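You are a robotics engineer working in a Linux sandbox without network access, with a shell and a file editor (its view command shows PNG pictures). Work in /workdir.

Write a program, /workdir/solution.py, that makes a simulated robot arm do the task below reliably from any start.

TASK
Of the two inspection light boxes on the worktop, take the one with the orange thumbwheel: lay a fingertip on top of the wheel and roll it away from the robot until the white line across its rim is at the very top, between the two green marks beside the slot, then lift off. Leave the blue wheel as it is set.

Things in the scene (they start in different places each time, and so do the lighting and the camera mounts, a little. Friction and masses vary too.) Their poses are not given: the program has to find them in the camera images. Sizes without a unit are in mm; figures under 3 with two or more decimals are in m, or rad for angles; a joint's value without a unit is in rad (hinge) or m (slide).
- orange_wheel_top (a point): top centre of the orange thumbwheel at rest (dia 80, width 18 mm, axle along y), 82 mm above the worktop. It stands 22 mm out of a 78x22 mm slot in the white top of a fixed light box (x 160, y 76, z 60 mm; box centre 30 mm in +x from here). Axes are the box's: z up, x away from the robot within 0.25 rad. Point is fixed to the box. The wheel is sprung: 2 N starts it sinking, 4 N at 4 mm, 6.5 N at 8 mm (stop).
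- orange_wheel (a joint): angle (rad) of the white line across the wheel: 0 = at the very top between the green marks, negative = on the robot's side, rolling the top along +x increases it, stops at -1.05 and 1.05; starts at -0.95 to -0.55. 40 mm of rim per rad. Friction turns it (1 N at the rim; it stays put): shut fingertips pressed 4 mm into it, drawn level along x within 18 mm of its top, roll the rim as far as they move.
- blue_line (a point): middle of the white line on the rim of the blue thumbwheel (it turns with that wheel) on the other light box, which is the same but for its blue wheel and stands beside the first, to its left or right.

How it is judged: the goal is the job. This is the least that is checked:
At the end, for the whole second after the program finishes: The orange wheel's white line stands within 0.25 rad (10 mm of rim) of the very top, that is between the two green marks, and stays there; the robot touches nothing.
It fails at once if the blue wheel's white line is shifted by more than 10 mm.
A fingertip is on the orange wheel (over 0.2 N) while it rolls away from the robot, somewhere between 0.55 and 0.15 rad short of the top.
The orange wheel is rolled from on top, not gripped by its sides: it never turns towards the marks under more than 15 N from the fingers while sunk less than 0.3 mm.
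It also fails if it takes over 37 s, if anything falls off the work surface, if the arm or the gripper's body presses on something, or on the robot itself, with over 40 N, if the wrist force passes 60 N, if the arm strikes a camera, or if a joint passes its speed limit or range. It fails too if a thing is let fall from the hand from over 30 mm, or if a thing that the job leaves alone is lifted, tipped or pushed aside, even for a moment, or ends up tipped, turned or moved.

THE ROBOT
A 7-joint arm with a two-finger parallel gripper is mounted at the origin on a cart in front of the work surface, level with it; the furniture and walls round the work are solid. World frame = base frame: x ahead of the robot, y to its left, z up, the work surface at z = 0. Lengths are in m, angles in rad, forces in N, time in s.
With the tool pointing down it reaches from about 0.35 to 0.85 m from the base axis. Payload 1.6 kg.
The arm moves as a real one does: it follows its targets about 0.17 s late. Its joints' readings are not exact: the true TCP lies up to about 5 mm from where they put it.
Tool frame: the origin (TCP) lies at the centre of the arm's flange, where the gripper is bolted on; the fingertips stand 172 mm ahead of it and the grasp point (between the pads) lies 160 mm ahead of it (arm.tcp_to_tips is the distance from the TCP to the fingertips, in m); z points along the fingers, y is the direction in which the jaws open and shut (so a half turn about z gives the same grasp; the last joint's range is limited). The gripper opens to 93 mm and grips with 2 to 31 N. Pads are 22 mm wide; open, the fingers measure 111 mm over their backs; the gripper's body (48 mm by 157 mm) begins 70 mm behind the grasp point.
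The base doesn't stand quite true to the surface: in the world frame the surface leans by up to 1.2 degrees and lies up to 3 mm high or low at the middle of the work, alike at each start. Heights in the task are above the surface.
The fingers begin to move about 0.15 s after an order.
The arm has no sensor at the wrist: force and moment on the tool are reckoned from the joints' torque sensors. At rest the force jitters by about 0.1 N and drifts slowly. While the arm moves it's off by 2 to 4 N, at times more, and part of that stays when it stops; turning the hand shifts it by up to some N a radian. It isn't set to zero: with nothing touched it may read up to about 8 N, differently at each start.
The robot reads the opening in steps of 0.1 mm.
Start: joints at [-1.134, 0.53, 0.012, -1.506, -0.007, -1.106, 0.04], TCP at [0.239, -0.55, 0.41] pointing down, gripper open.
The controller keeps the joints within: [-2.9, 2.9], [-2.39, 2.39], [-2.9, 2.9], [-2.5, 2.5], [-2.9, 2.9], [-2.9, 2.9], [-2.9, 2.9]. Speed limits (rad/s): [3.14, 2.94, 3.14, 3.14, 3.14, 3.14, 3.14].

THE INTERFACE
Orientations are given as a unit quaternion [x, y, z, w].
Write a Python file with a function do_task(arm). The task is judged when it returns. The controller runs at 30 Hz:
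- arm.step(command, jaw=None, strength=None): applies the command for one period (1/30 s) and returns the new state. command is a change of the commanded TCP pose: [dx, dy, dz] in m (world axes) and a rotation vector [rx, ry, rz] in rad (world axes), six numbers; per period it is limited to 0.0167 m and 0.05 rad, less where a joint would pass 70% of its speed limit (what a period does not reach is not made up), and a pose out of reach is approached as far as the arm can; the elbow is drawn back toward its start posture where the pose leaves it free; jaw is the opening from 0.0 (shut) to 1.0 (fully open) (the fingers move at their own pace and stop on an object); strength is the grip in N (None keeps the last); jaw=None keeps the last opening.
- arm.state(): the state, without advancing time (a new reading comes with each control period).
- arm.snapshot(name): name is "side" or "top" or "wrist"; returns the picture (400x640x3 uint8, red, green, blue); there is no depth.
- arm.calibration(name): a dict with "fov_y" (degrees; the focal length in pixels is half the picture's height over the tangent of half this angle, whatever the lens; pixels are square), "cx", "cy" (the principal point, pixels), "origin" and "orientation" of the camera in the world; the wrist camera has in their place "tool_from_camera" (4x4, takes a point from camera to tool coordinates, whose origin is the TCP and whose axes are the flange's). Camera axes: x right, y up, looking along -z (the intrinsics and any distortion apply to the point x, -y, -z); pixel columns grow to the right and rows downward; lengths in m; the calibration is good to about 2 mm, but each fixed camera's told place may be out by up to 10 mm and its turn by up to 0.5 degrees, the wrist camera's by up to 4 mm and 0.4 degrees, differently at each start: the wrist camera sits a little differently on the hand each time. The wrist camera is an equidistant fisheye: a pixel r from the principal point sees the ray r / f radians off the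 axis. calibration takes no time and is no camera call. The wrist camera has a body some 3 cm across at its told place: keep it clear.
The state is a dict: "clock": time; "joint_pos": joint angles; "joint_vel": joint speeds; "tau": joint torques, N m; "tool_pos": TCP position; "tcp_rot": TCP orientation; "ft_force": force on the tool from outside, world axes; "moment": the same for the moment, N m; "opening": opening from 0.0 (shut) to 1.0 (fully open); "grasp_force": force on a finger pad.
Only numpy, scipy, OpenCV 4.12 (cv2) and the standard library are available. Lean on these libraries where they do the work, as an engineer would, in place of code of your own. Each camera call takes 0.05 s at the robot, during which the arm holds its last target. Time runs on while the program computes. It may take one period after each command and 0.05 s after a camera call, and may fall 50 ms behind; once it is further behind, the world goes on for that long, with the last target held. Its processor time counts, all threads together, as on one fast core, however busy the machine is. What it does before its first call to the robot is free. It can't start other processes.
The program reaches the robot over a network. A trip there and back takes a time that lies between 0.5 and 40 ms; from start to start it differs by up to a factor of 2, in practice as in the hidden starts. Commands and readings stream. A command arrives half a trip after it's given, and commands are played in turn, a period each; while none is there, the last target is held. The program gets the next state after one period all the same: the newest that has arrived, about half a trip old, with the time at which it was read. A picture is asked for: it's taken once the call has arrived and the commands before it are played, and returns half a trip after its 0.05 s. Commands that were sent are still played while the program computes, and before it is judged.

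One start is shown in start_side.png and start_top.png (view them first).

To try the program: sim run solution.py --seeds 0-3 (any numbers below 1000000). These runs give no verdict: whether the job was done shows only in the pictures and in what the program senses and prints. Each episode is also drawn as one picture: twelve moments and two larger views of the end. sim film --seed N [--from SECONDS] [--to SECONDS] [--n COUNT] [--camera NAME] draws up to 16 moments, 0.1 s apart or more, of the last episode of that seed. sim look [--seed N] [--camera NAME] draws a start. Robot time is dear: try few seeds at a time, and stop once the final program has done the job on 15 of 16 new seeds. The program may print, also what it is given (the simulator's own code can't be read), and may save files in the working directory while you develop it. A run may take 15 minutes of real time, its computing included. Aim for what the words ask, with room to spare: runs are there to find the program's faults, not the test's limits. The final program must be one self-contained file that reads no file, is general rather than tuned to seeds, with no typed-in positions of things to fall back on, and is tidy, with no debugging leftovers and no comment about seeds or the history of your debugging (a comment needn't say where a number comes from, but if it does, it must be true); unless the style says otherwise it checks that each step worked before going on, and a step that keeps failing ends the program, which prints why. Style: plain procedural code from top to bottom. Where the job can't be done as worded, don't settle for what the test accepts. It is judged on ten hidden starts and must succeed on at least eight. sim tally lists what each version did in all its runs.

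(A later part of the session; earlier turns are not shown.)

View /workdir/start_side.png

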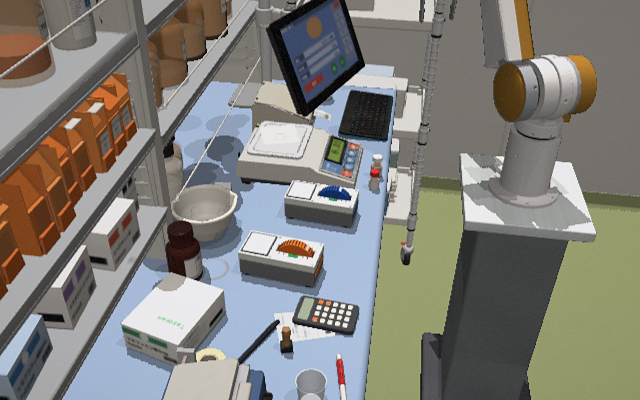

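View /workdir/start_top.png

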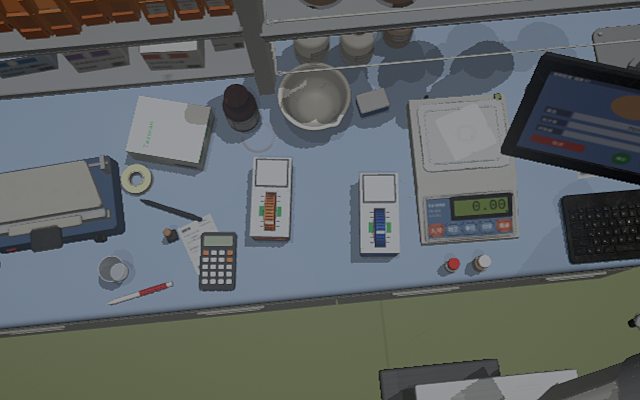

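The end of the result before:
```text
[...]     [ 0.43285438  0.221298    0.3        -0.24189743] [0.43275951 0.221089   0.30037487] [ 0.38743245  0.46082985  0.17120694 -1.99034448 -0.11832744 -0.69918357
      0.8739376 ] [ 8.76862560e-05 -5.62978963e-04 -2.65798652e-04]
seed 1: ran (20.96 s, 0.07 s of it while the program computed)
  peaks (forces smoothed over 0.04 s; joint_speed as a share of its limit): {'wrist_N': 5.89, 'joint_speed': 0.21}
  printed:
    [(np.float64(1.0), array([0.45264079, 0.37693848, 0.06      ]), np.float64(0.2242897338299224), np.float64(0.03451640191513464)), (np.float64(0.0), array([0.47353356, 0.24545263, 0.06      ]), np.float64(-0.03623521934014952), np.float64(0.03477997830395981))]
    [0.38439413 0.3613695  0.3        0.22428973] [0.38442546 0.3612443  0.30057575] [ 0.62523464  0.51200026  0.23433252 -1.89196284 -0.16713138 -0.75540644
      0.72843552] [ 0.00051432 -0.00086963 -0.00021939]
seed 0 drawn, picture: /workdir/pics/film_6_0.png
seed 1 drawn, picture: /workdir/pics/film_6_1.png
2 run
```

```bash
cd /workdir; cat > v.py <<'E'
import numpy as np, cv2, pickle, glob
Qs=[pickle.load(open(f,'rb')) for f in sorted(glob.glob('d/q_*.pkl'))]
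if __name__=='__main__':
  for k,D in enumerate(Qs):
    w=[x[2] for x in D['w'][1:]]; w.append(D['w'][0][2])
    cv2.imwrite('d/w%d.png'%k,np.vstack([np.hstack(w[i:i+2]) for i in range(0,8,2)])[...,::-1])
    print(D['W'])
    for i,(t,c,s) in enumerate(D['log']):
        if t and i%3==0: print(t,round(s['clock'],2),((c[2]-.1715)*1e3).round(1),((s['tool_pos']-[*D['W'][:2],.1715])*1e3).round(1),s['ft_force'].round(1))
E
python3 v.py; python3 -c "import matplotlib"
```

View /workdir/pics/film_6_0.png

View /workdir/d/w0.png

View /workdir/d/w1.png

```text
[0.50081635 0.20452983 0.06      ]
down 8.68 95.6 [ 0.2  0.1 97.3] [-5.   1.6 -4.4]
down 8.78 95.0 [ 0.2  0.1 96.3] [-4.5  1.7 -4.5]
down 8.88 94.4 [ 0.2  0.1 95.7] [-4.9  2.  -4.5]
down 8.97 93.8 [ 0.1  0.  95.2] [-5.   1.2 -4.1]
down 9.07 93.2 [ 0.  -0.  94.6] [-5.7  0.8 -4.2]
down 9.18 92.6 [-0.  -0.  93.9] [-5.5  1.3 -4. ]
down 9.28 92.0 [-0.1 -0.1 93.2] [-5.7  1.2 -3.2]
down 9.38 91.4 [-0.1 -0.1 92.6] [-4.9  1.4 -3.7]
down 9.47 90.8 [-0.2 -0.1 91.9] [-5.1  0.9 -4.1]
down 9.57 90.2 [-0.2 -0.1 91.3] [-5.4  1.  -4.1]
down 9.68 89.6 [-0.3 -0.1 90.7] [-5.6  0.  -3.8]
down 9.78 89.0 [-0.3 -0.1 90.1] [-5.4 -0.2 -4.1]
down 9.88 88.4 [-0.2 -0.1 89.6] [-5.2 -0.1 -3.6]
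down 9.97 87.8 [-0.1 -0.1 89. ] [-5.6 -0.8 -2.9]
down 10.07 87.2 [-0.1 -0.1 88.4] [-5.7 -0.  -3.3]
down 10.18 86.6 [-0.1 -0.  87.8] [-5.   0.2 -3.2]
down 10.28 86.0 [-0.1 -0.  87.2] [-5.  -0.4 -3.4]
down 10.38 85.4 [-0.  -0.  86.6] [-5.1  0.1 -3. ]
down 10.47 84.8 [-0. -0. 86.] [-4.9  0.8 -3.5]
down 10.57 84.2 [-0.  -0.  85.4] [-5.3  0.8 -3.4]
down 10.68 83.6 [-0.  -0.  84.8] [-4.9  0.6 -3.2]
down 10.78 83.0 [-0.  -0.  84.3] [-5.3  0.9 -2.9]
down 10.88 82.4 [-0.  -0.  83.7] [-5.5  1.2 -2.6]
down 10.97 81.8 [ 0.  -0.  83.1] [-5.1  1.2 -3.3]
down 11.07 81.2 [ 0.  -0.  82.5] [-5.4  1.2 -3.9]
down 11.18 80.6 [ 0.1  0.  81.9] [-5.8  0.9 -4.2]
down 11.28 80.0 [ 0.1  0.  81.3] [-6.5  0.8 -4.6]
down 11.38 79.4 [ 0.1  0.  80.7] [-6.6  0.8 -4.6]
down 11.47 78.8 [ 0.1  0.  80.2] [-6.3  1.1 -5.2]
down 11.57 78.2 [ 0.2  0.1 79.6] [-6.   1.4 -4.8]
down 11.68 77.6 [ 0.2  0.1 79. ] [-6.2  1.2 -4.6]
down 11.78 77.0 [ 0.3  0.1 78.4] [-5.6  1.3 -4.5]
down 11.88 76.4 [ 0.2  0.1 77.8] [-5.1  1.3 -5. ]
down 11.97 75.8 [ 0.1  0.  77.1] [-4.5  1.3 -3.5]
down 12.07 75.2 [ 0.1  0.  76.7] [-4.7  1.3 -3.3]
down 12.18 74.6 [ 0.1  0.  76.1] [-4.8  1.2 -3.3]
down 12.28 74.0 [ 0.1  0.  75.5] [-5.5  1.9 -2.5]
down 12.38 73.4 [ 0.1  0.  74.9] [-5.8  2.2  0.3]
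down 12.47 72.8 [ 0.2  0.  74.5] [-6.   2.1  3.5]
hold 12.57 72.4 [ 0.2  0.  74.3] [-6.3  2.3  6.4]
hold 12.68 72.4 [ 0.2 -0.  74. ] [-6.8  2.3  9.1]
hold 12.78 72.4 [ 0.2 -0.  73.9] [-6.7  2.7 10.1]
hold 12.88 72.4 [ 0.2 -0.  73.8] [-6.5  2.6 10.3]
hold 12.97 72.4 [ 0.2 -0.  73.8] [-6.2  2.5 10.5]
up 13.18 72.6 [ 0.1 -0.1 73.8] [-6.3  2.5 10.6]
up 13.28 73.2 [ 0.1 -0.  73.8] [-6.3  2.3 10.3]
up 13.38 73.8 [ 0.1 -0.1 73.8] [-6.5  2.3  9.9]
up 13.47 74.4 [ 0.2 -0.  73.9] [-6.4  2.6  8.6]
up 13.57 75.0 [ 0.1 -0.  74.1] [-5.8  2.6  6.1]
up 13.68 75.6 [ 0.1 -0.  74.4] [-5.   2.3  3. ]
up 13.78 76.2 [-0.  -0.  74.7] [-3.9  2.4  0.1]
hold2 13.88 76.4 [-0.1 -0.1 75. ] [-3.5  2.9 -2.1]
hold2 13.97 76.4 [-0.1 -0.  75.5] [-4.4  3.  -2.4]
hold2 14.07 76.4 [-0.1 -0.  75.9] [-4.1  3.2 -3.3]
hold2 14.18 76.4 [-0.1 -0.1 76.1] [-4.2  3.2 -3.3]
hold2 14.28 76.4 [-0.1 -0.1 76.2] [-4.4  3.1 -3.4]
roll 14.47 76.4 [-0.1 -0.1 76.3] [-4.4  2.9 -3.5]
roll 14.57 76.4 [-0.1 -0.1 76.4] [-4.6  2.8 -3.5]
roll 14.68 76.4 [ 0.1 -0.  76.5] [-4.9  2.9 -4.1]
roll 14.78 76.4 [ 0.4  0.1 76.8] [-6.6  2.6 -4.3]
roll 14.88 76.4 [ 1.8 -0.2 76.7] [-6.6  1.7 -3.9]
roll 14.97 76.4 [ 4.  -0.9 76.6] [-7.   2.6 -4.2]
roll 15.07 76.4 [ 6.4 -1.8 76.5] [-7.1  1.3 -4.4]
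roll 15.18 76.4 [ 8.6 -2.5 76.3] [-7.8  1.2 -4.5]
roll 15.28 76.4 [10.7 -3.  76.3] [-6.9  1.  -4.8]
roll 15.38 76.4 [12.4 -3.3 76.3] [-6.8  0.4 -5.5]
hold3 15.47 76.4 [13.7 -3.6 76.4] [-7.5  0.7 -5.7]
hold3 15.57 76.4 [14.3 -3.7 76.4] [-7.1  0.2 -5.7]
hold3 15.68 76.4 [14.4 -3.7 76.4] [-6.6  0.5 -5.9]
hold3 15.78 76.4 [14.5 -3.6 76.5] [-6.6  0.7 -6.1]
hold3 15.88 76.4 [14.5 -3.6 76.5] [-6.8  0.7 -5.9]
lift 16.07 76.8 [14.5 -3.6 76.4] [-6.7  0.9 -6. ]
lift 16.17 78.6 [14.5 -3.6 76.4] [-6.7  1.  -6. ]
lift 16.27 81.7 [14.5 -3.6 76.6] [-6.6  1.  -5.6]
lift 16.37 85.5 [14.5 -3.7 78. ] [-7.5  0.8 -5.8]
lift 16.47 89.9 [14.6 -3.9 81.3] [-4.9  1.1 -6.8]
lift 16.57 94.4 [14.7 -3.9 85.6] [-4.5  2.  -7.2]
lift 16.67 98.6 [14.6 -3.8 90.1] [-5.6  2.3 -7.4]
lift 16.77 102.3 [14.6 -3.6 94.5] [-5.6  1.9 -8. ]
lift 16.87 104.9 [14.5 -3.6 98.7] [-4.6  1.3 -6.6]
lift 16.97 106.3 [ 14.6  -3.6 102.2] [-5.2 -0.  -7.3]
[0.45264079 0.37693848 0.06      ]
down 8.71 95.6 [ 0.1  0.  97.1] [1.7 3.3 0.8]
down 8.81 95.0 [-0.   0.  96.1] [1.8 4.1 0.7]
down 8.91 94.4 [-0.1 -0.1 95.5] [1.3 3.7 1. ]
down 9.01 93.8 [-0.2 -0.1 95. ] [1.6 4.  0.4]
down 9.11 93.2 [-0.1 -0.1 94.4] [1.6 3.2 0.5]
down 9.21 92.6 [-0.1 -0.1 93.8] [1.8 3.2 1.2]
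down 9.31 92.0 [-0.1 -0.1 93.2] [1.6 4.1 0.6]
down 9.41 91.4 [-0.1 -0.  92.6] [1.5 4.  0.5]
down 9.51 90.8 [-0. -0. 92.] [1.9 3.5 0.8]
down 9.61 90.2 [-0.  -0.  91.4] [1.9 4.  1.1]
down 9.71 89.6 [-0.  -0.  90.8] [2.3 4.3 1.2]
down 9.81 89.0 [-0.  -0.  90.2] [1.2 3.8 1.5]
down 9.91 88.4 [-0.  -0.  89.6] [0.7 3.9 0.9]
down 10.01 87.8 [-0. -0. 89.] [1.  3.5 0.3]
down 10.11 87.2 [-0.  -0.  88.4] [1.2 3.3 0.8]
down 10.21 86.6 [-0.  -0.  87.8] [2.2 3.  0.5]
down 10.31 86.0 [-0.  -0.  87.2] [2.1 3.2 0.3]
down 10.41 85.4 [-0.  -0.  86.6] [2.1 2.9 0.7]
down 10.51 84.8 [-0. -0. 86.] [2.7 3.7 1.1]
down 10.61 84.2 [-0.  -0.  85.4] [2.9 3.7 0.3]
down 10.71 83.6 [-0.  -0.  84.8] [2.7 3.5 0.3]
down 10.81 83.0 [-0.  -0.  84.2] [3.  3.2 0.5]
down 10.91 82.4 [-0.  -0.  83.6] [3.3 3.6 0.4]
down 11.01 81.8 [-0. -0. 83.] [3.5 3.7 0.2]
down 11.11 81.2 [-0.  -0.  82.4] [ 3.4  4.1 -0.4]
down 11.21 80.6 [-0.  -0.  81.8] [ 3.2  3.4 -0.1]
down 11.31 80.0 [-0.  -0.  81.2] [ 3.1  2.9 -0.4]
down 11.41 79.4 [-0.  -0.  80.6] [ 3.4  3.2 -0.1]
down 11.51 78.8 [-0. -0. 80.] [ 3.7  2.8 -0. ]
down 11.61 78.2 [ 0.   0.  79.4] [ 3.4  3.1 -0.3]
down 11.71 77.6 [ 0.   0.  78.9] [ 3.2  2.5 -0.7]
down 11.81 77.0 [ 0.   0.  78.3] [ 2.8  2.6 -1. ]
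down 11.91 76.4 [ 0.1  0.1 77.7] [ 3.   2.4 -0.9]
down 12.01 75.8 [ 0.1  0.1 77.1] [ 3.1  2.  -0.8]
down 12.11 75.2 [ 0.1  0.1 76.5] [ 2.9  1.8 -0.5]
down 12.21 74.6 [ 0.1  0.1 76. ] [ 3.1  2.2 -0.4]
down 12.31 74.0 [ 0.2  0.2 75.4] [2.7 2.3 0.3]
down 12.41 73.4 [ 0.2  0.1 74.8] [2.5 2.1 0.3]
down 12.51 72.8 [ 0.1  0.1 74.1] [2.2 2.8 1.4]
down 12.61 72.2 [ 0.   0.1 73.5] [2.  3.4 1.7]
down 12.71 71.6 [-0.   0.1 72.9] [1.8 3.8 2. ]
down 12.81 71.0 [-0.   0.1 72.3] [1.2 4.  1.8]
down 12.91 70.4 [-0.   0.1 71.7] [1.8 4.1 1.6]
down 13.01 69.8 [-0.   0.1 71.1] [1.9 3.5 2.2]
down 13.11 69.2 [-0.   0.1 70.5] [1.7 4.1 2.2]
down 13.21 68.6 [-0.   0.2 69.9] [1.2 4.1 2.8]
down 13.31 68.0 [-0.   0.2 69.3] [1.6 4.8 2.7]
down 13.41 67.4 [-0.   0.2 68.7] [1.7 4.5 3.2]
down 13.51 66.8 [-0.   0.2 68.1] [2.  5.4 4.1]
down 13.61 66.2 [-0.   0.2 67.5] [2.  5.3 3.3]
hold 13.71 66.0 [-0.   0.2 66.9] [2.  5.9 3.4]
hold 13.81 66.0 [-0.   0.2 66.4] [2.5 6.1 2.8]
hold 13.91 66.0 [-0.   0.2 66.2] [2.2 6.5 2.6]
hold 14.01 66.0 [-0.   0.1 66.1] [2.3 6.8 2.5]
hold 14.11 66.0 [-0.1  0.1 66.1] [2.4 7.  2.7]
up 14.29 66.4 [-0.1  0.1 66.1] [2.7 7.8 2.9]
up 14.39 67.0 [-0.1  0.1 66.1] [2.7 7.8 2.8]
up 14.49 67.6 [-0.1  0.  66.1] [2.8 8.4 2.8]
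up 14.59 68.2 [-0.2  0.  66.3] [3.2 9.  2. ]
up 14.69 68.8 [-0.2  0.  67. ] [3.  8.9 1.3]
up 14.79 69.4 [-0.2  0.  67.9] [3.  8.4 0.5]
up 14.89 70.0 [-0.3 -0.1 68.4] [ 2.8  9.  -4.6]
hold2 14.99 70.0 [-0.5 -0.1 68.6] [ 2.8  9.  -5. ]
hold2 15.09 70.0 [-0.6 -0.2 69. ] [ 2.2  8.3 -5.4]
hold2 15.19 70.0 [-0.6 -0.2 69.4] [ 1.4  7.9 -5.6]
hold2 15.29 70.0 [-0.6 -0.2 69.5] [ 0.8  8.  -6.2]
hold2 15.39 70.0 [-0.6 -0.2 69.6] [ 0.4  7.7 -6.1]
roll 15.57 70.0 [-0.3 -0.1 69.8] [ 0.1  7.2 -6. ]
roll 15.68 70.0 [-0.2 -0.1 70. ] [-0.2  6.8 -5.8]
roll 15.78 70.0 [ 0.4  0.1 70.5] [-0.6  6.1 -5. ]
roll 15.88 70.0 [ 1.5  0.4 71. ] [-1.7  4.8 -3.4]
roll 15.97 70.0 [ 3.4  0.7 71.1] [-2.8  5.7 -1.9]
roll 16.07 70.0 [ 5.6  1.2 70.8] [-2.6  4.9  0. ]
roll 16.18 70.0 [ 7.7  1.7 70.5] [-2.3  5.  -0. ]
roll 16.27 70.0 [ 9.7  2.2 70.2] [-2.2  6.3 -0.5]
roll 16.38 70.0 [11.4  2.6 70. ] [-2.1  4.9 -1.1]
roll 16.48 70.0 [12.9  2.9 69.8] [-2.4  5.4 -1.9]
hold3 16.57 70.0 [13.9  3.1 69.7] [-2.3  5.9 -1.9]
hold3 16.68 70.0 [14.2  3.2 69.7] [-2.8  6.1 -2.1]
hold3 16.77 70.0 [14.3  3.2 69.8] [-2.7  5.8 -2.5]
hold3 16.88 70.0 [14.4  3.3 69.8] [-2.6  5.8 -2.6]
hold3 16.98 70.0 [14.4  3.3 69.9] [-2.7  5.3 -2.4]
lift 17.16 70.8 [14.5  3.4 70. ] [-2.4  5.1 -1.8]
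lift 17.26 73.1 [14.5  3.4 70. ] [-2.2  5.2 -2.2]
lift 17.36 76.5 [14.7  3.4 70.6] [-0.3  5.5 -3.6]
lift 17.46 80.6 [14.8  3.3 73. ] [ 0.6  5.9 -3.2]
lift 17.56 85.0 [14.8  3.1 76.8] [ 0.6  5.4 -3.4]
lift 17.66 89.4 [15.1  2.6 81.4] [ 1.   4.  -2.9]
lift 17.76 93.5 [15.2  2.6 85.9] [ 1.6  5.3 -2.8]
lift 17.86 96.9 [15.2  2.6 90.2] [ 2.7  5.3 -1.3]
lift 17.96 99.2 [15.2  2.6 94. ] [ 1.3  4.4 -2.6]
lift 18.06 100.0 [15.1  2.6 97.1] [ 1.7  3.9 -2.7]
Traceback (most recent call last):
  File "<string>", line 1, in <module>
    import matplotlib
ModuleNotFoundError: No module named 'matplotlib'
```

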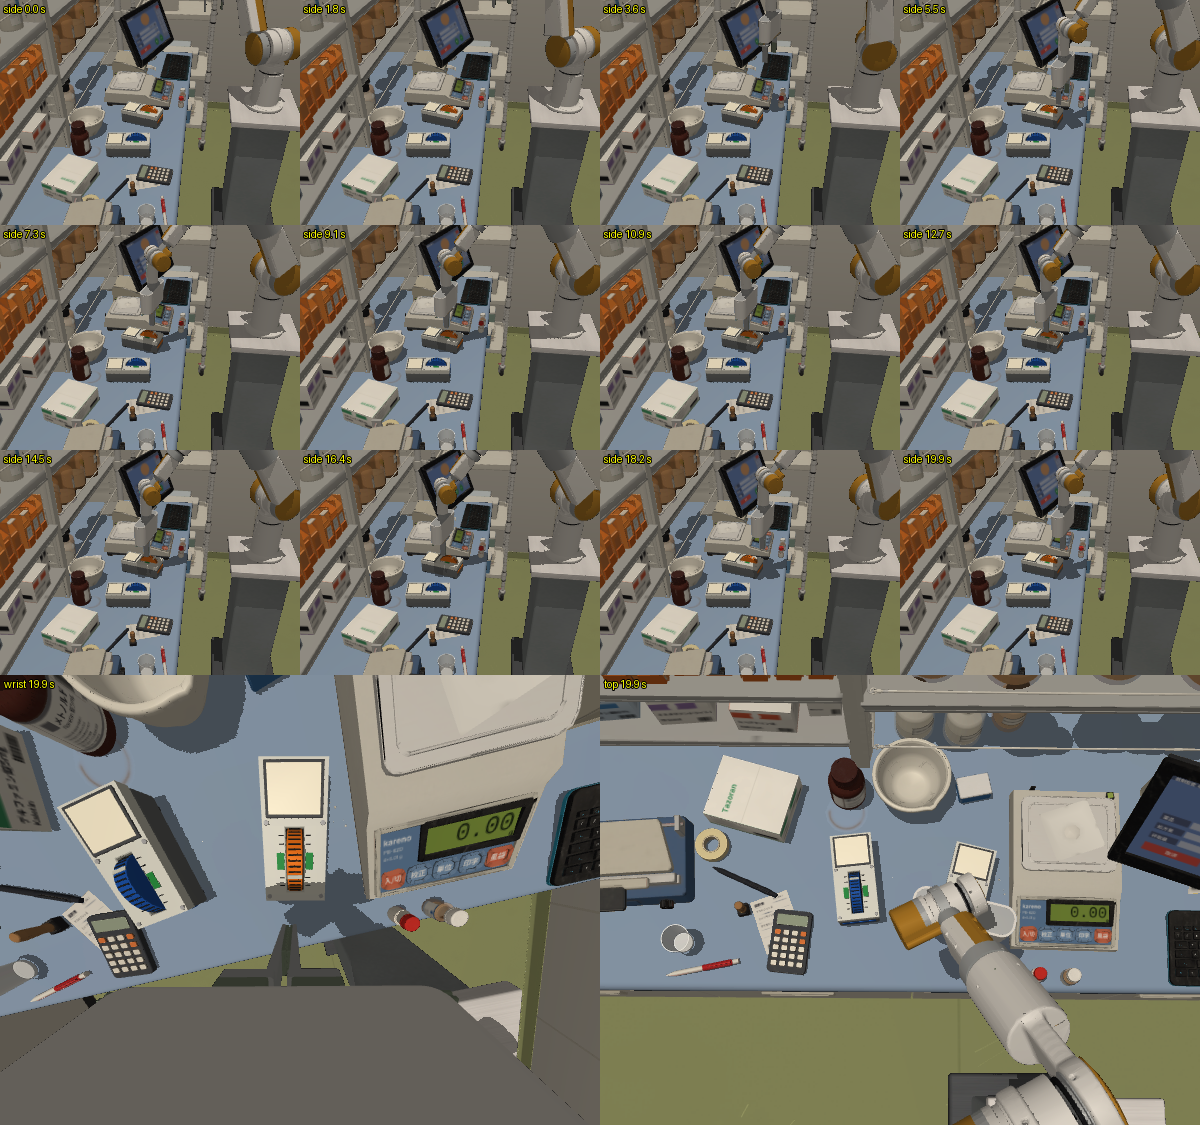

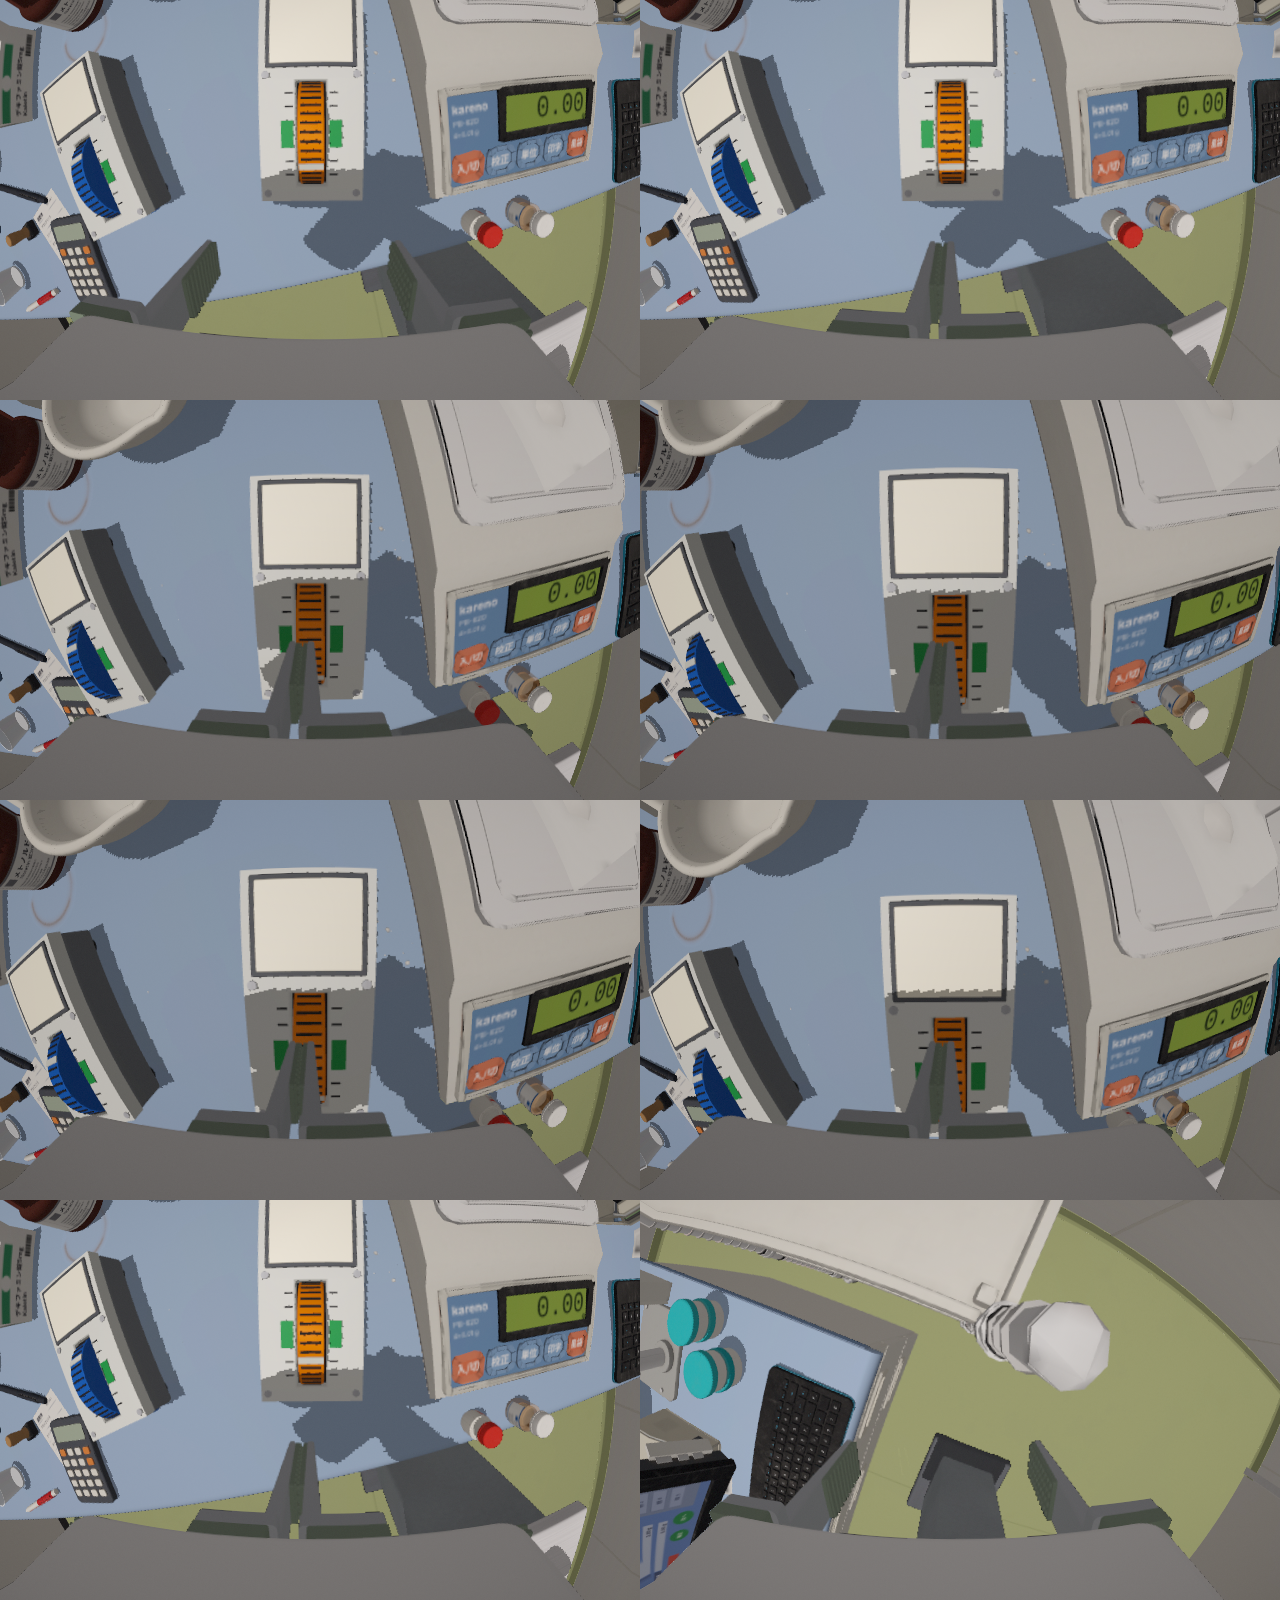

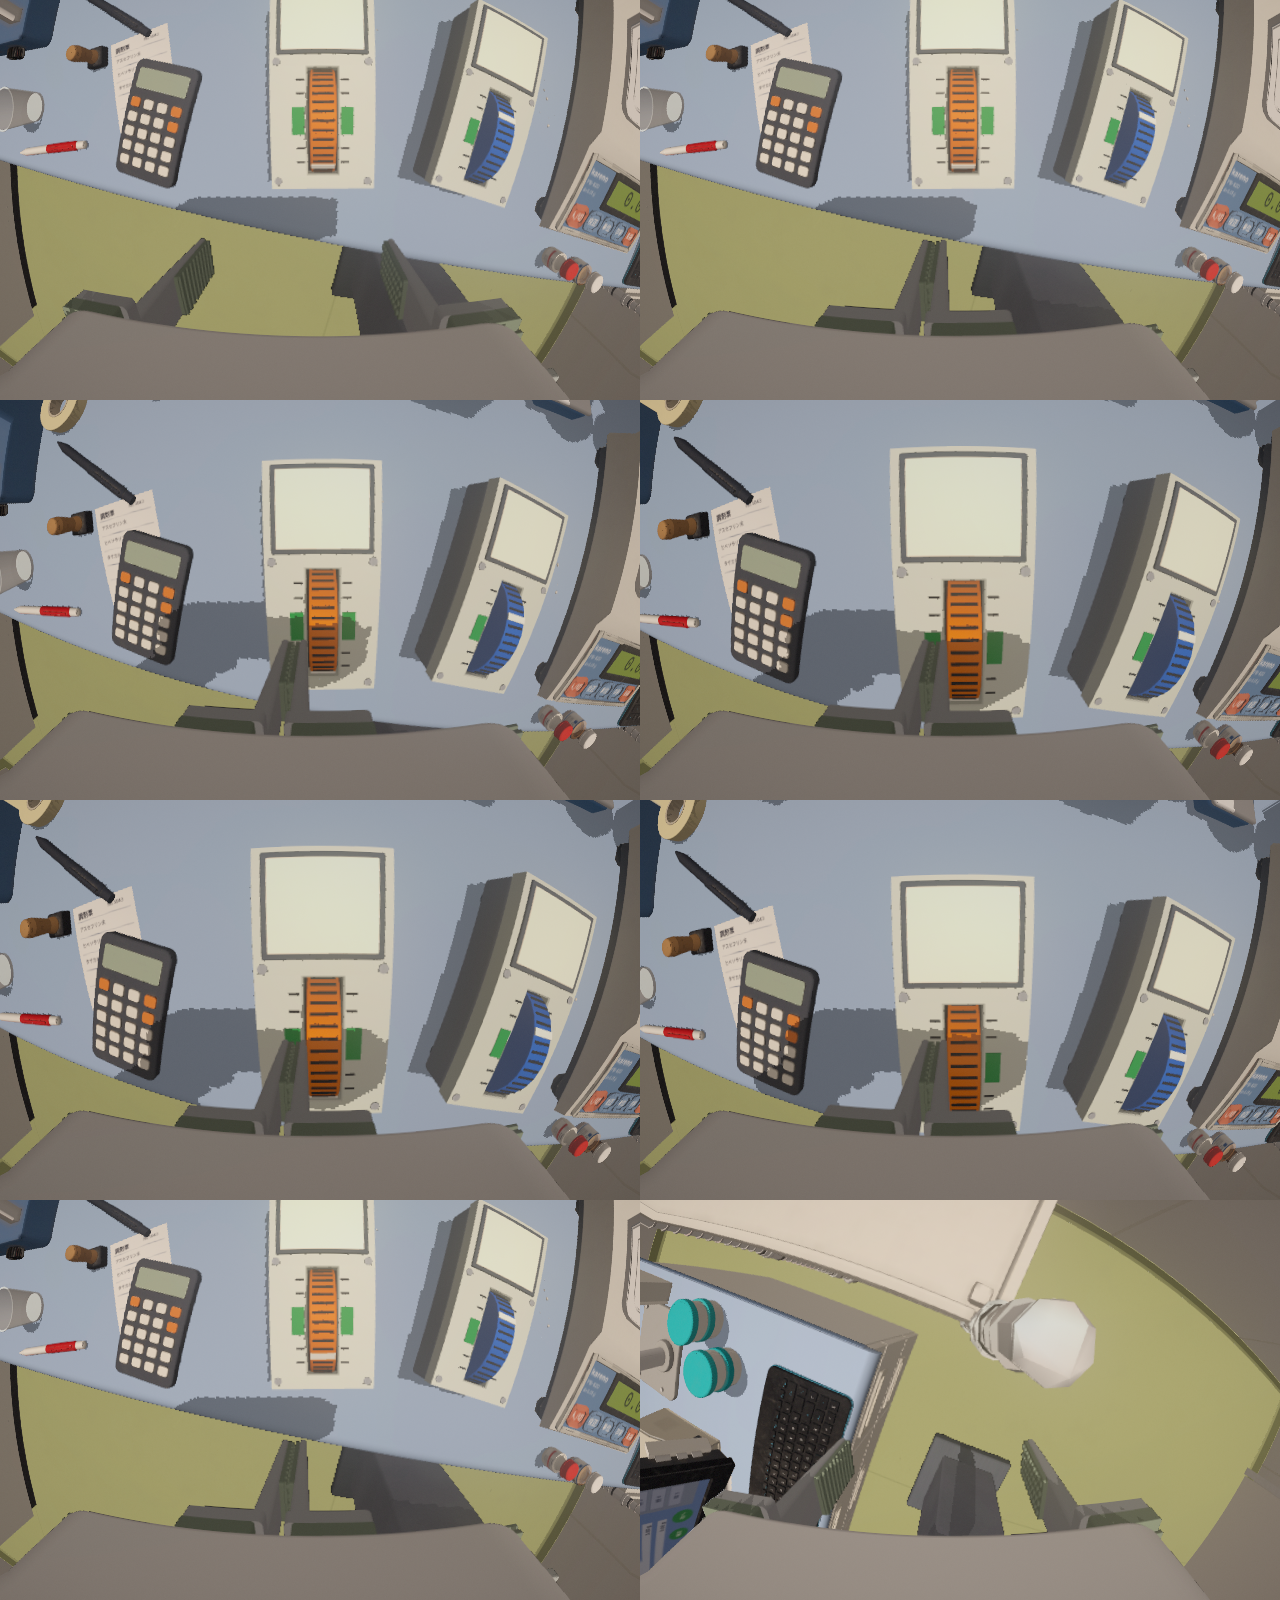

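```bash
cd /workdir; cat > r.py <<'E'
from v import *
from scipy.spatial.transform import Rotation as R
def campose(D,s):
    T=np.eye(4);T[:3,:3]=R.from_quat(s['tcp_rot']).as_matrix();T[:3,3]=s['tool_pos'];return T@D['wc']['tool_from_camera']
def proj(c,T,P):
    p=(P-T[:3,3])@T[:3,:3]*[1,-1,-1];f=200/np.tan(np.radians(c['fov_y'])/2)
    r=np.hypot(p[...,0],p[...,1]);k=f*np.arctan2(r,p[...,2])/r
    return np.stack([c['cx']+k*p[...,0],c['cy']+k*p[...,1]],-1)
def rect(D,i,W,yaw,res=.00025):
    t,s,im=D['w'][i]
    X,Y=np.meshgrid(np.arange(.13,-.07,-res),np.arange(.06,-.06,-res),indexing='ij')
    P=np.stack([X,Y,0*X],-1)@R.from_euler('z',yaw).as_matrix().T+W
    m=proj(D['wc'],campose(D,s),P).astype('f4')
    return cv2.remap(im,m,None,cv2.INTER_CUBIC)
if __name__=='__main__':
  cv2.imwrite('d/a.png',np.vstack([np.hstack([rect(D,i,D['W'],D['yaw']) for i in (2,3,4,7)]) for D in Qs])[...,::-1])
  cv2.imwrite('d/b.png',np.vstack([np.hstack([cv2.resize(D['w'][i][2][170:340,180:440],None,fx=3,fy=3,interpolation=cv2.INTER_CUBIC) for i in (1,2)]) for D in Qs])[...,::-1])
  print([ (D['wc']['tool_from_camera']) for D in Qs], [[w[1]['opening'] for w in D['w']] for D in Qs])
E
python3 r.py
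```

View /workdir/d/a.png

View /workdir/d/b.png

```text
[array([[ 9.70436927e-04,  9.62585129e-01,  2.70977724e-01,
         7.29354255e-02],
       [ 9.99999421e-01, -8.08123791e-04, -7.10569185e-04,
         1.11316203e-02],
       [-4.64999785e-04,  2.70978257e-01, -9.62585356e-01,
         2.06300255e-02],
       [ 0.00000000e+00,  0.00000000e+00,  0.00000000e+00,
         1.00000000e+00]]), array([[ 9.70436927e-04,  9.62585129e-01,  2.70977724e-01,
         7.29356478e-02],
       [ 9.99999421e-01, -8.08123791e-04, -7.10569185e-04,
         1.11293122e-02],
       [-4.64999785e-04,  2.70978257e-01, -9.62585356e-01,
         2.06306772e-02],
       [ 0.00000000e+00,  0.00000000e+00,  0.00000000e+00,
         1.00000000e+00]])] [[1.000139455052564, 1.000139455052564, 0.005706929843381249, 0.005706929843381249, 0.005706929843381249, 0.005706929843381249, 0.005706929843381249, 0.005706929843381249], [1.000139455052564, 1.000139455052564, 0.005706929843381249, 0.005706929843381249, 0.004280197382535937, 0.004280197382535937, 0.004280197382535937, 0.005706929843381249]]
```

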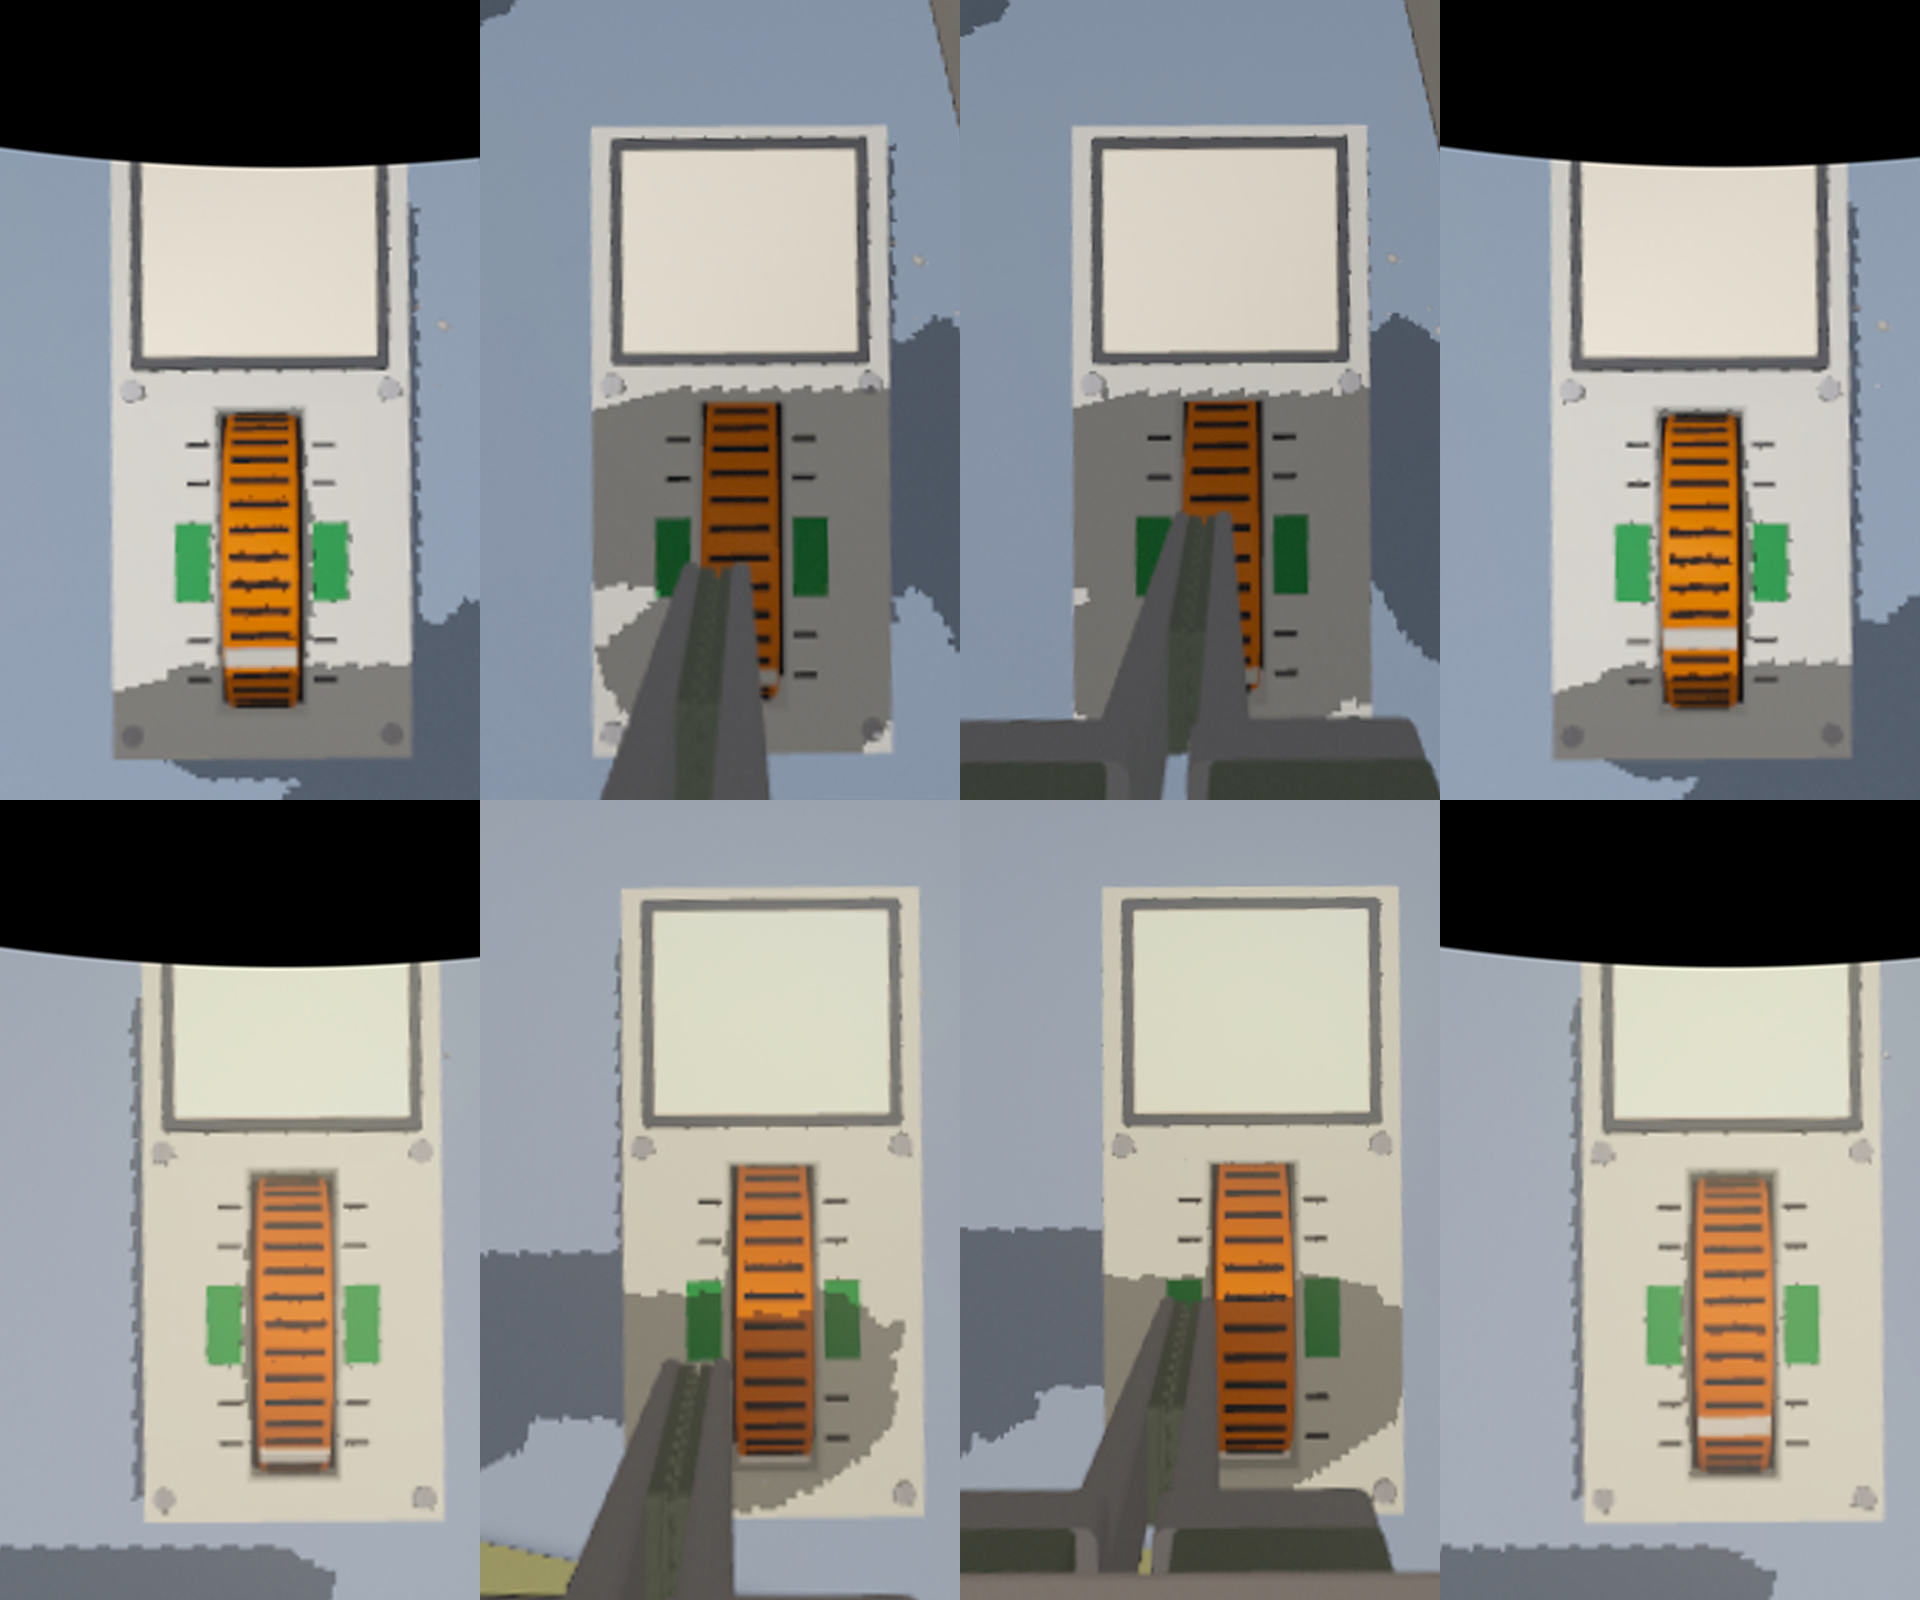

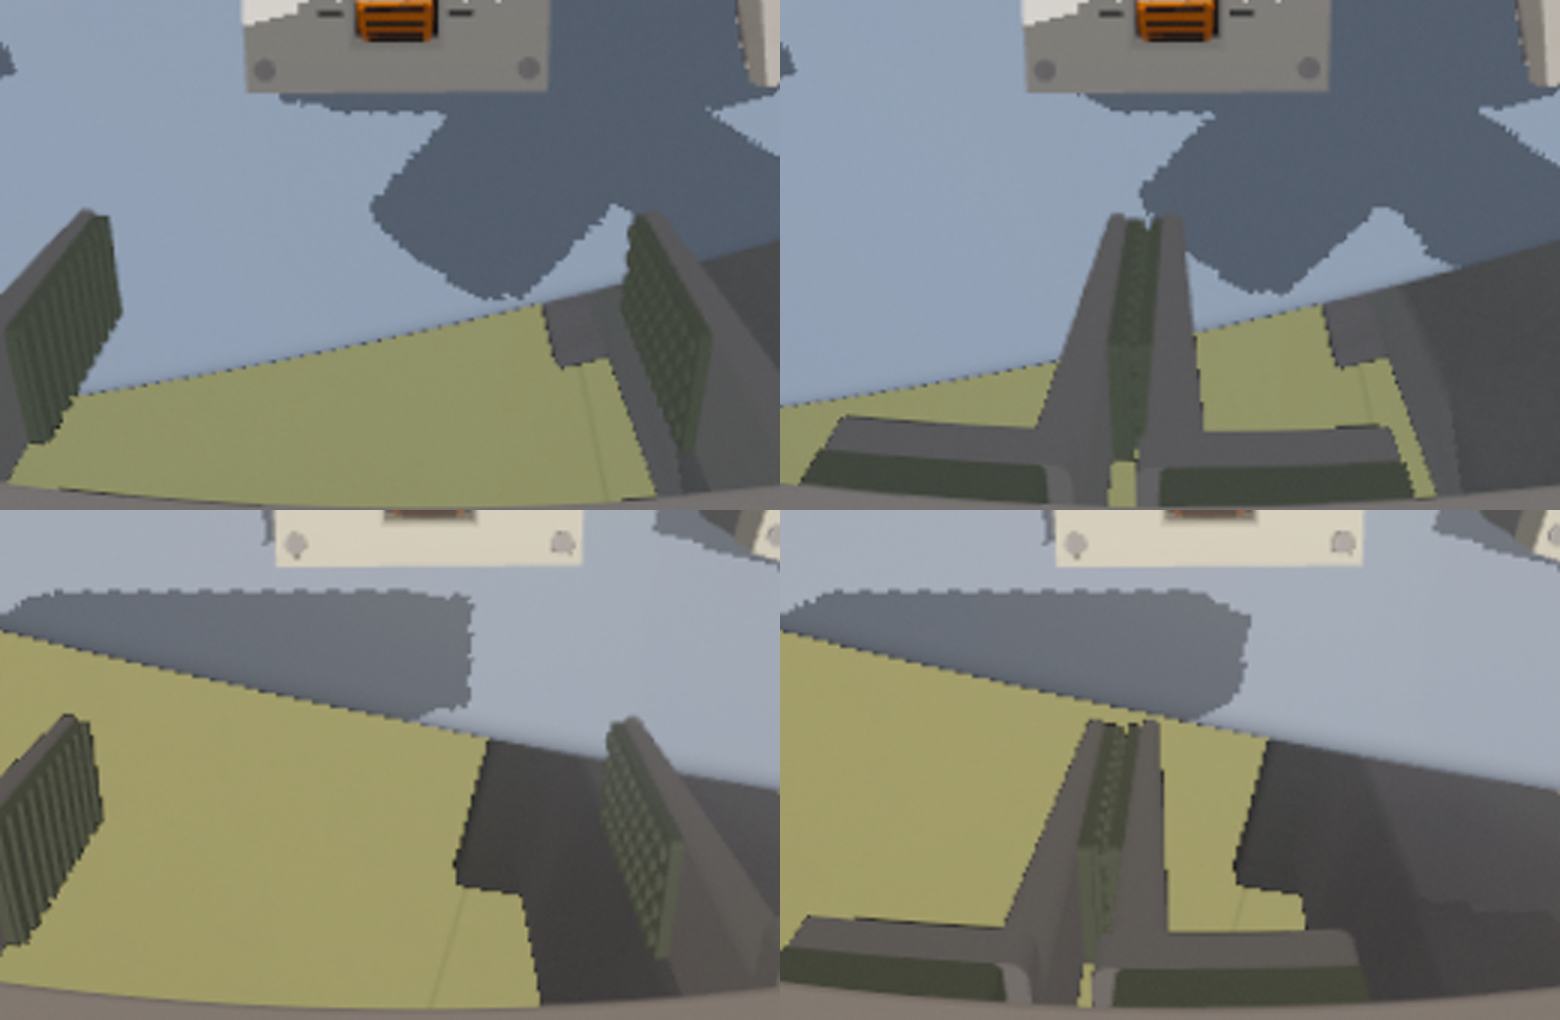

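```bash
cd /workdir; cat > r2.py <<'E'
from r import *
D=Qs[0]
cv2.imwrite('d/a.png',np.hstack([cv2.convertScaleAbs(cv2.resize(rect(D,i,D['W']-[0,0,.0044],D['yaw'])[340:780,150:370],None,fx=2,fy=2),alpha=1.7) for i in (3,4,5,6)])[...,::-1])
E
python3 r2.py; sim film --seed 0 --from 10.5 --to 16 --n 12 --camera side
```

View /workdir/d/a.png

```text
picture: /workdir/pics/part_0_0.png
```

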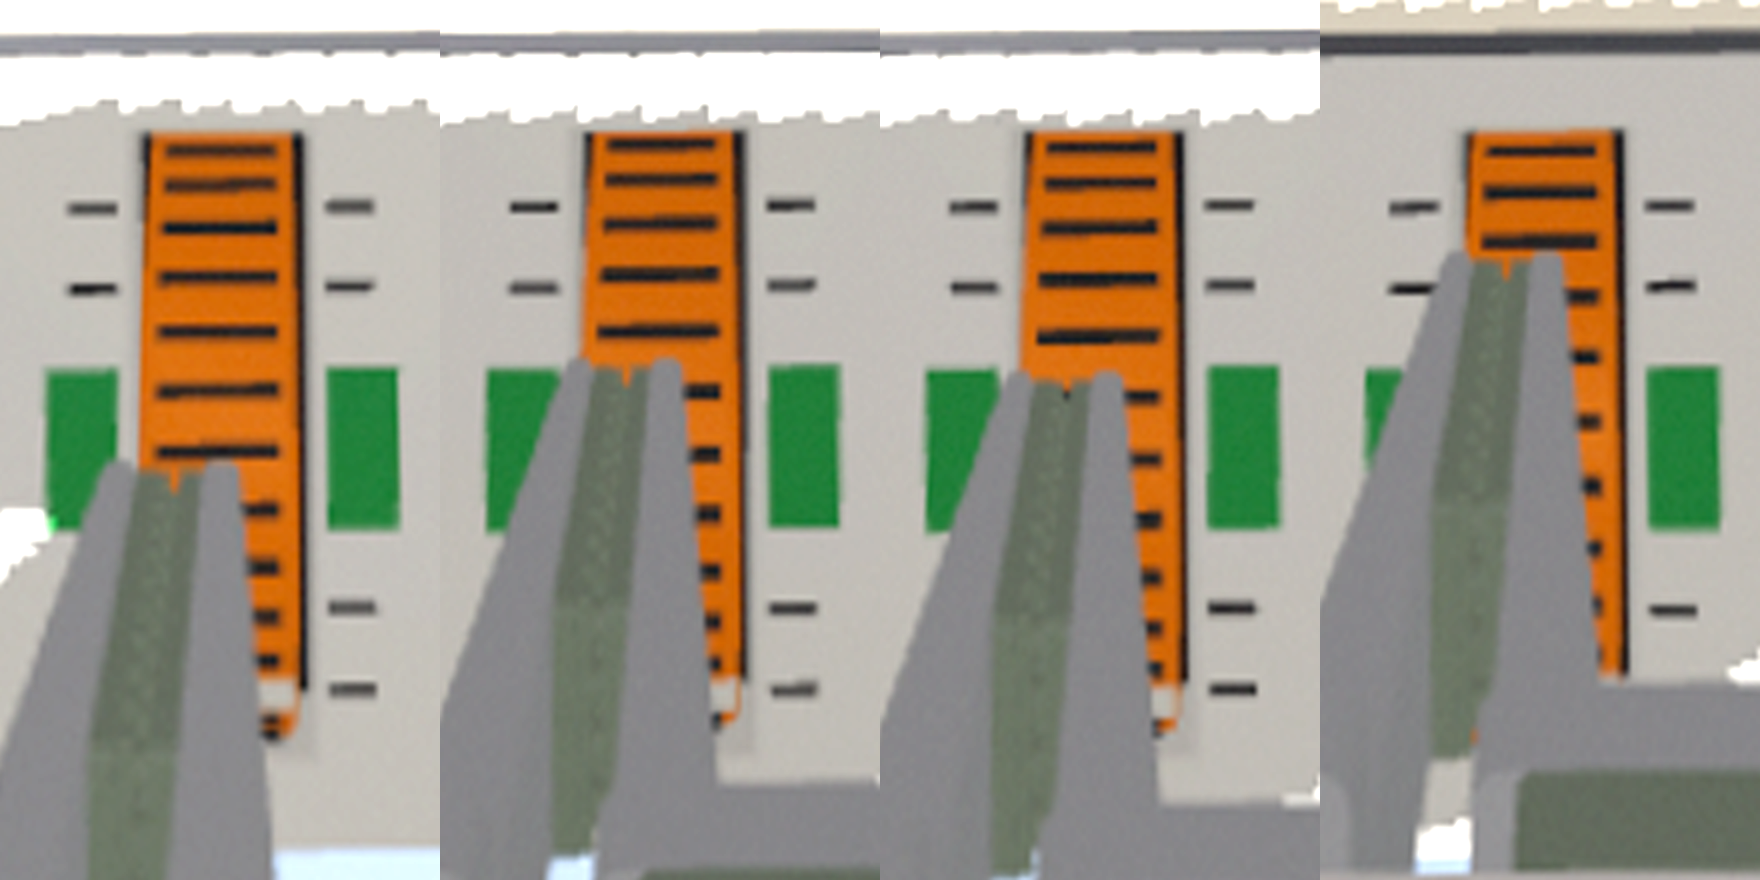

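View /workdir/pics/part_0_0.png

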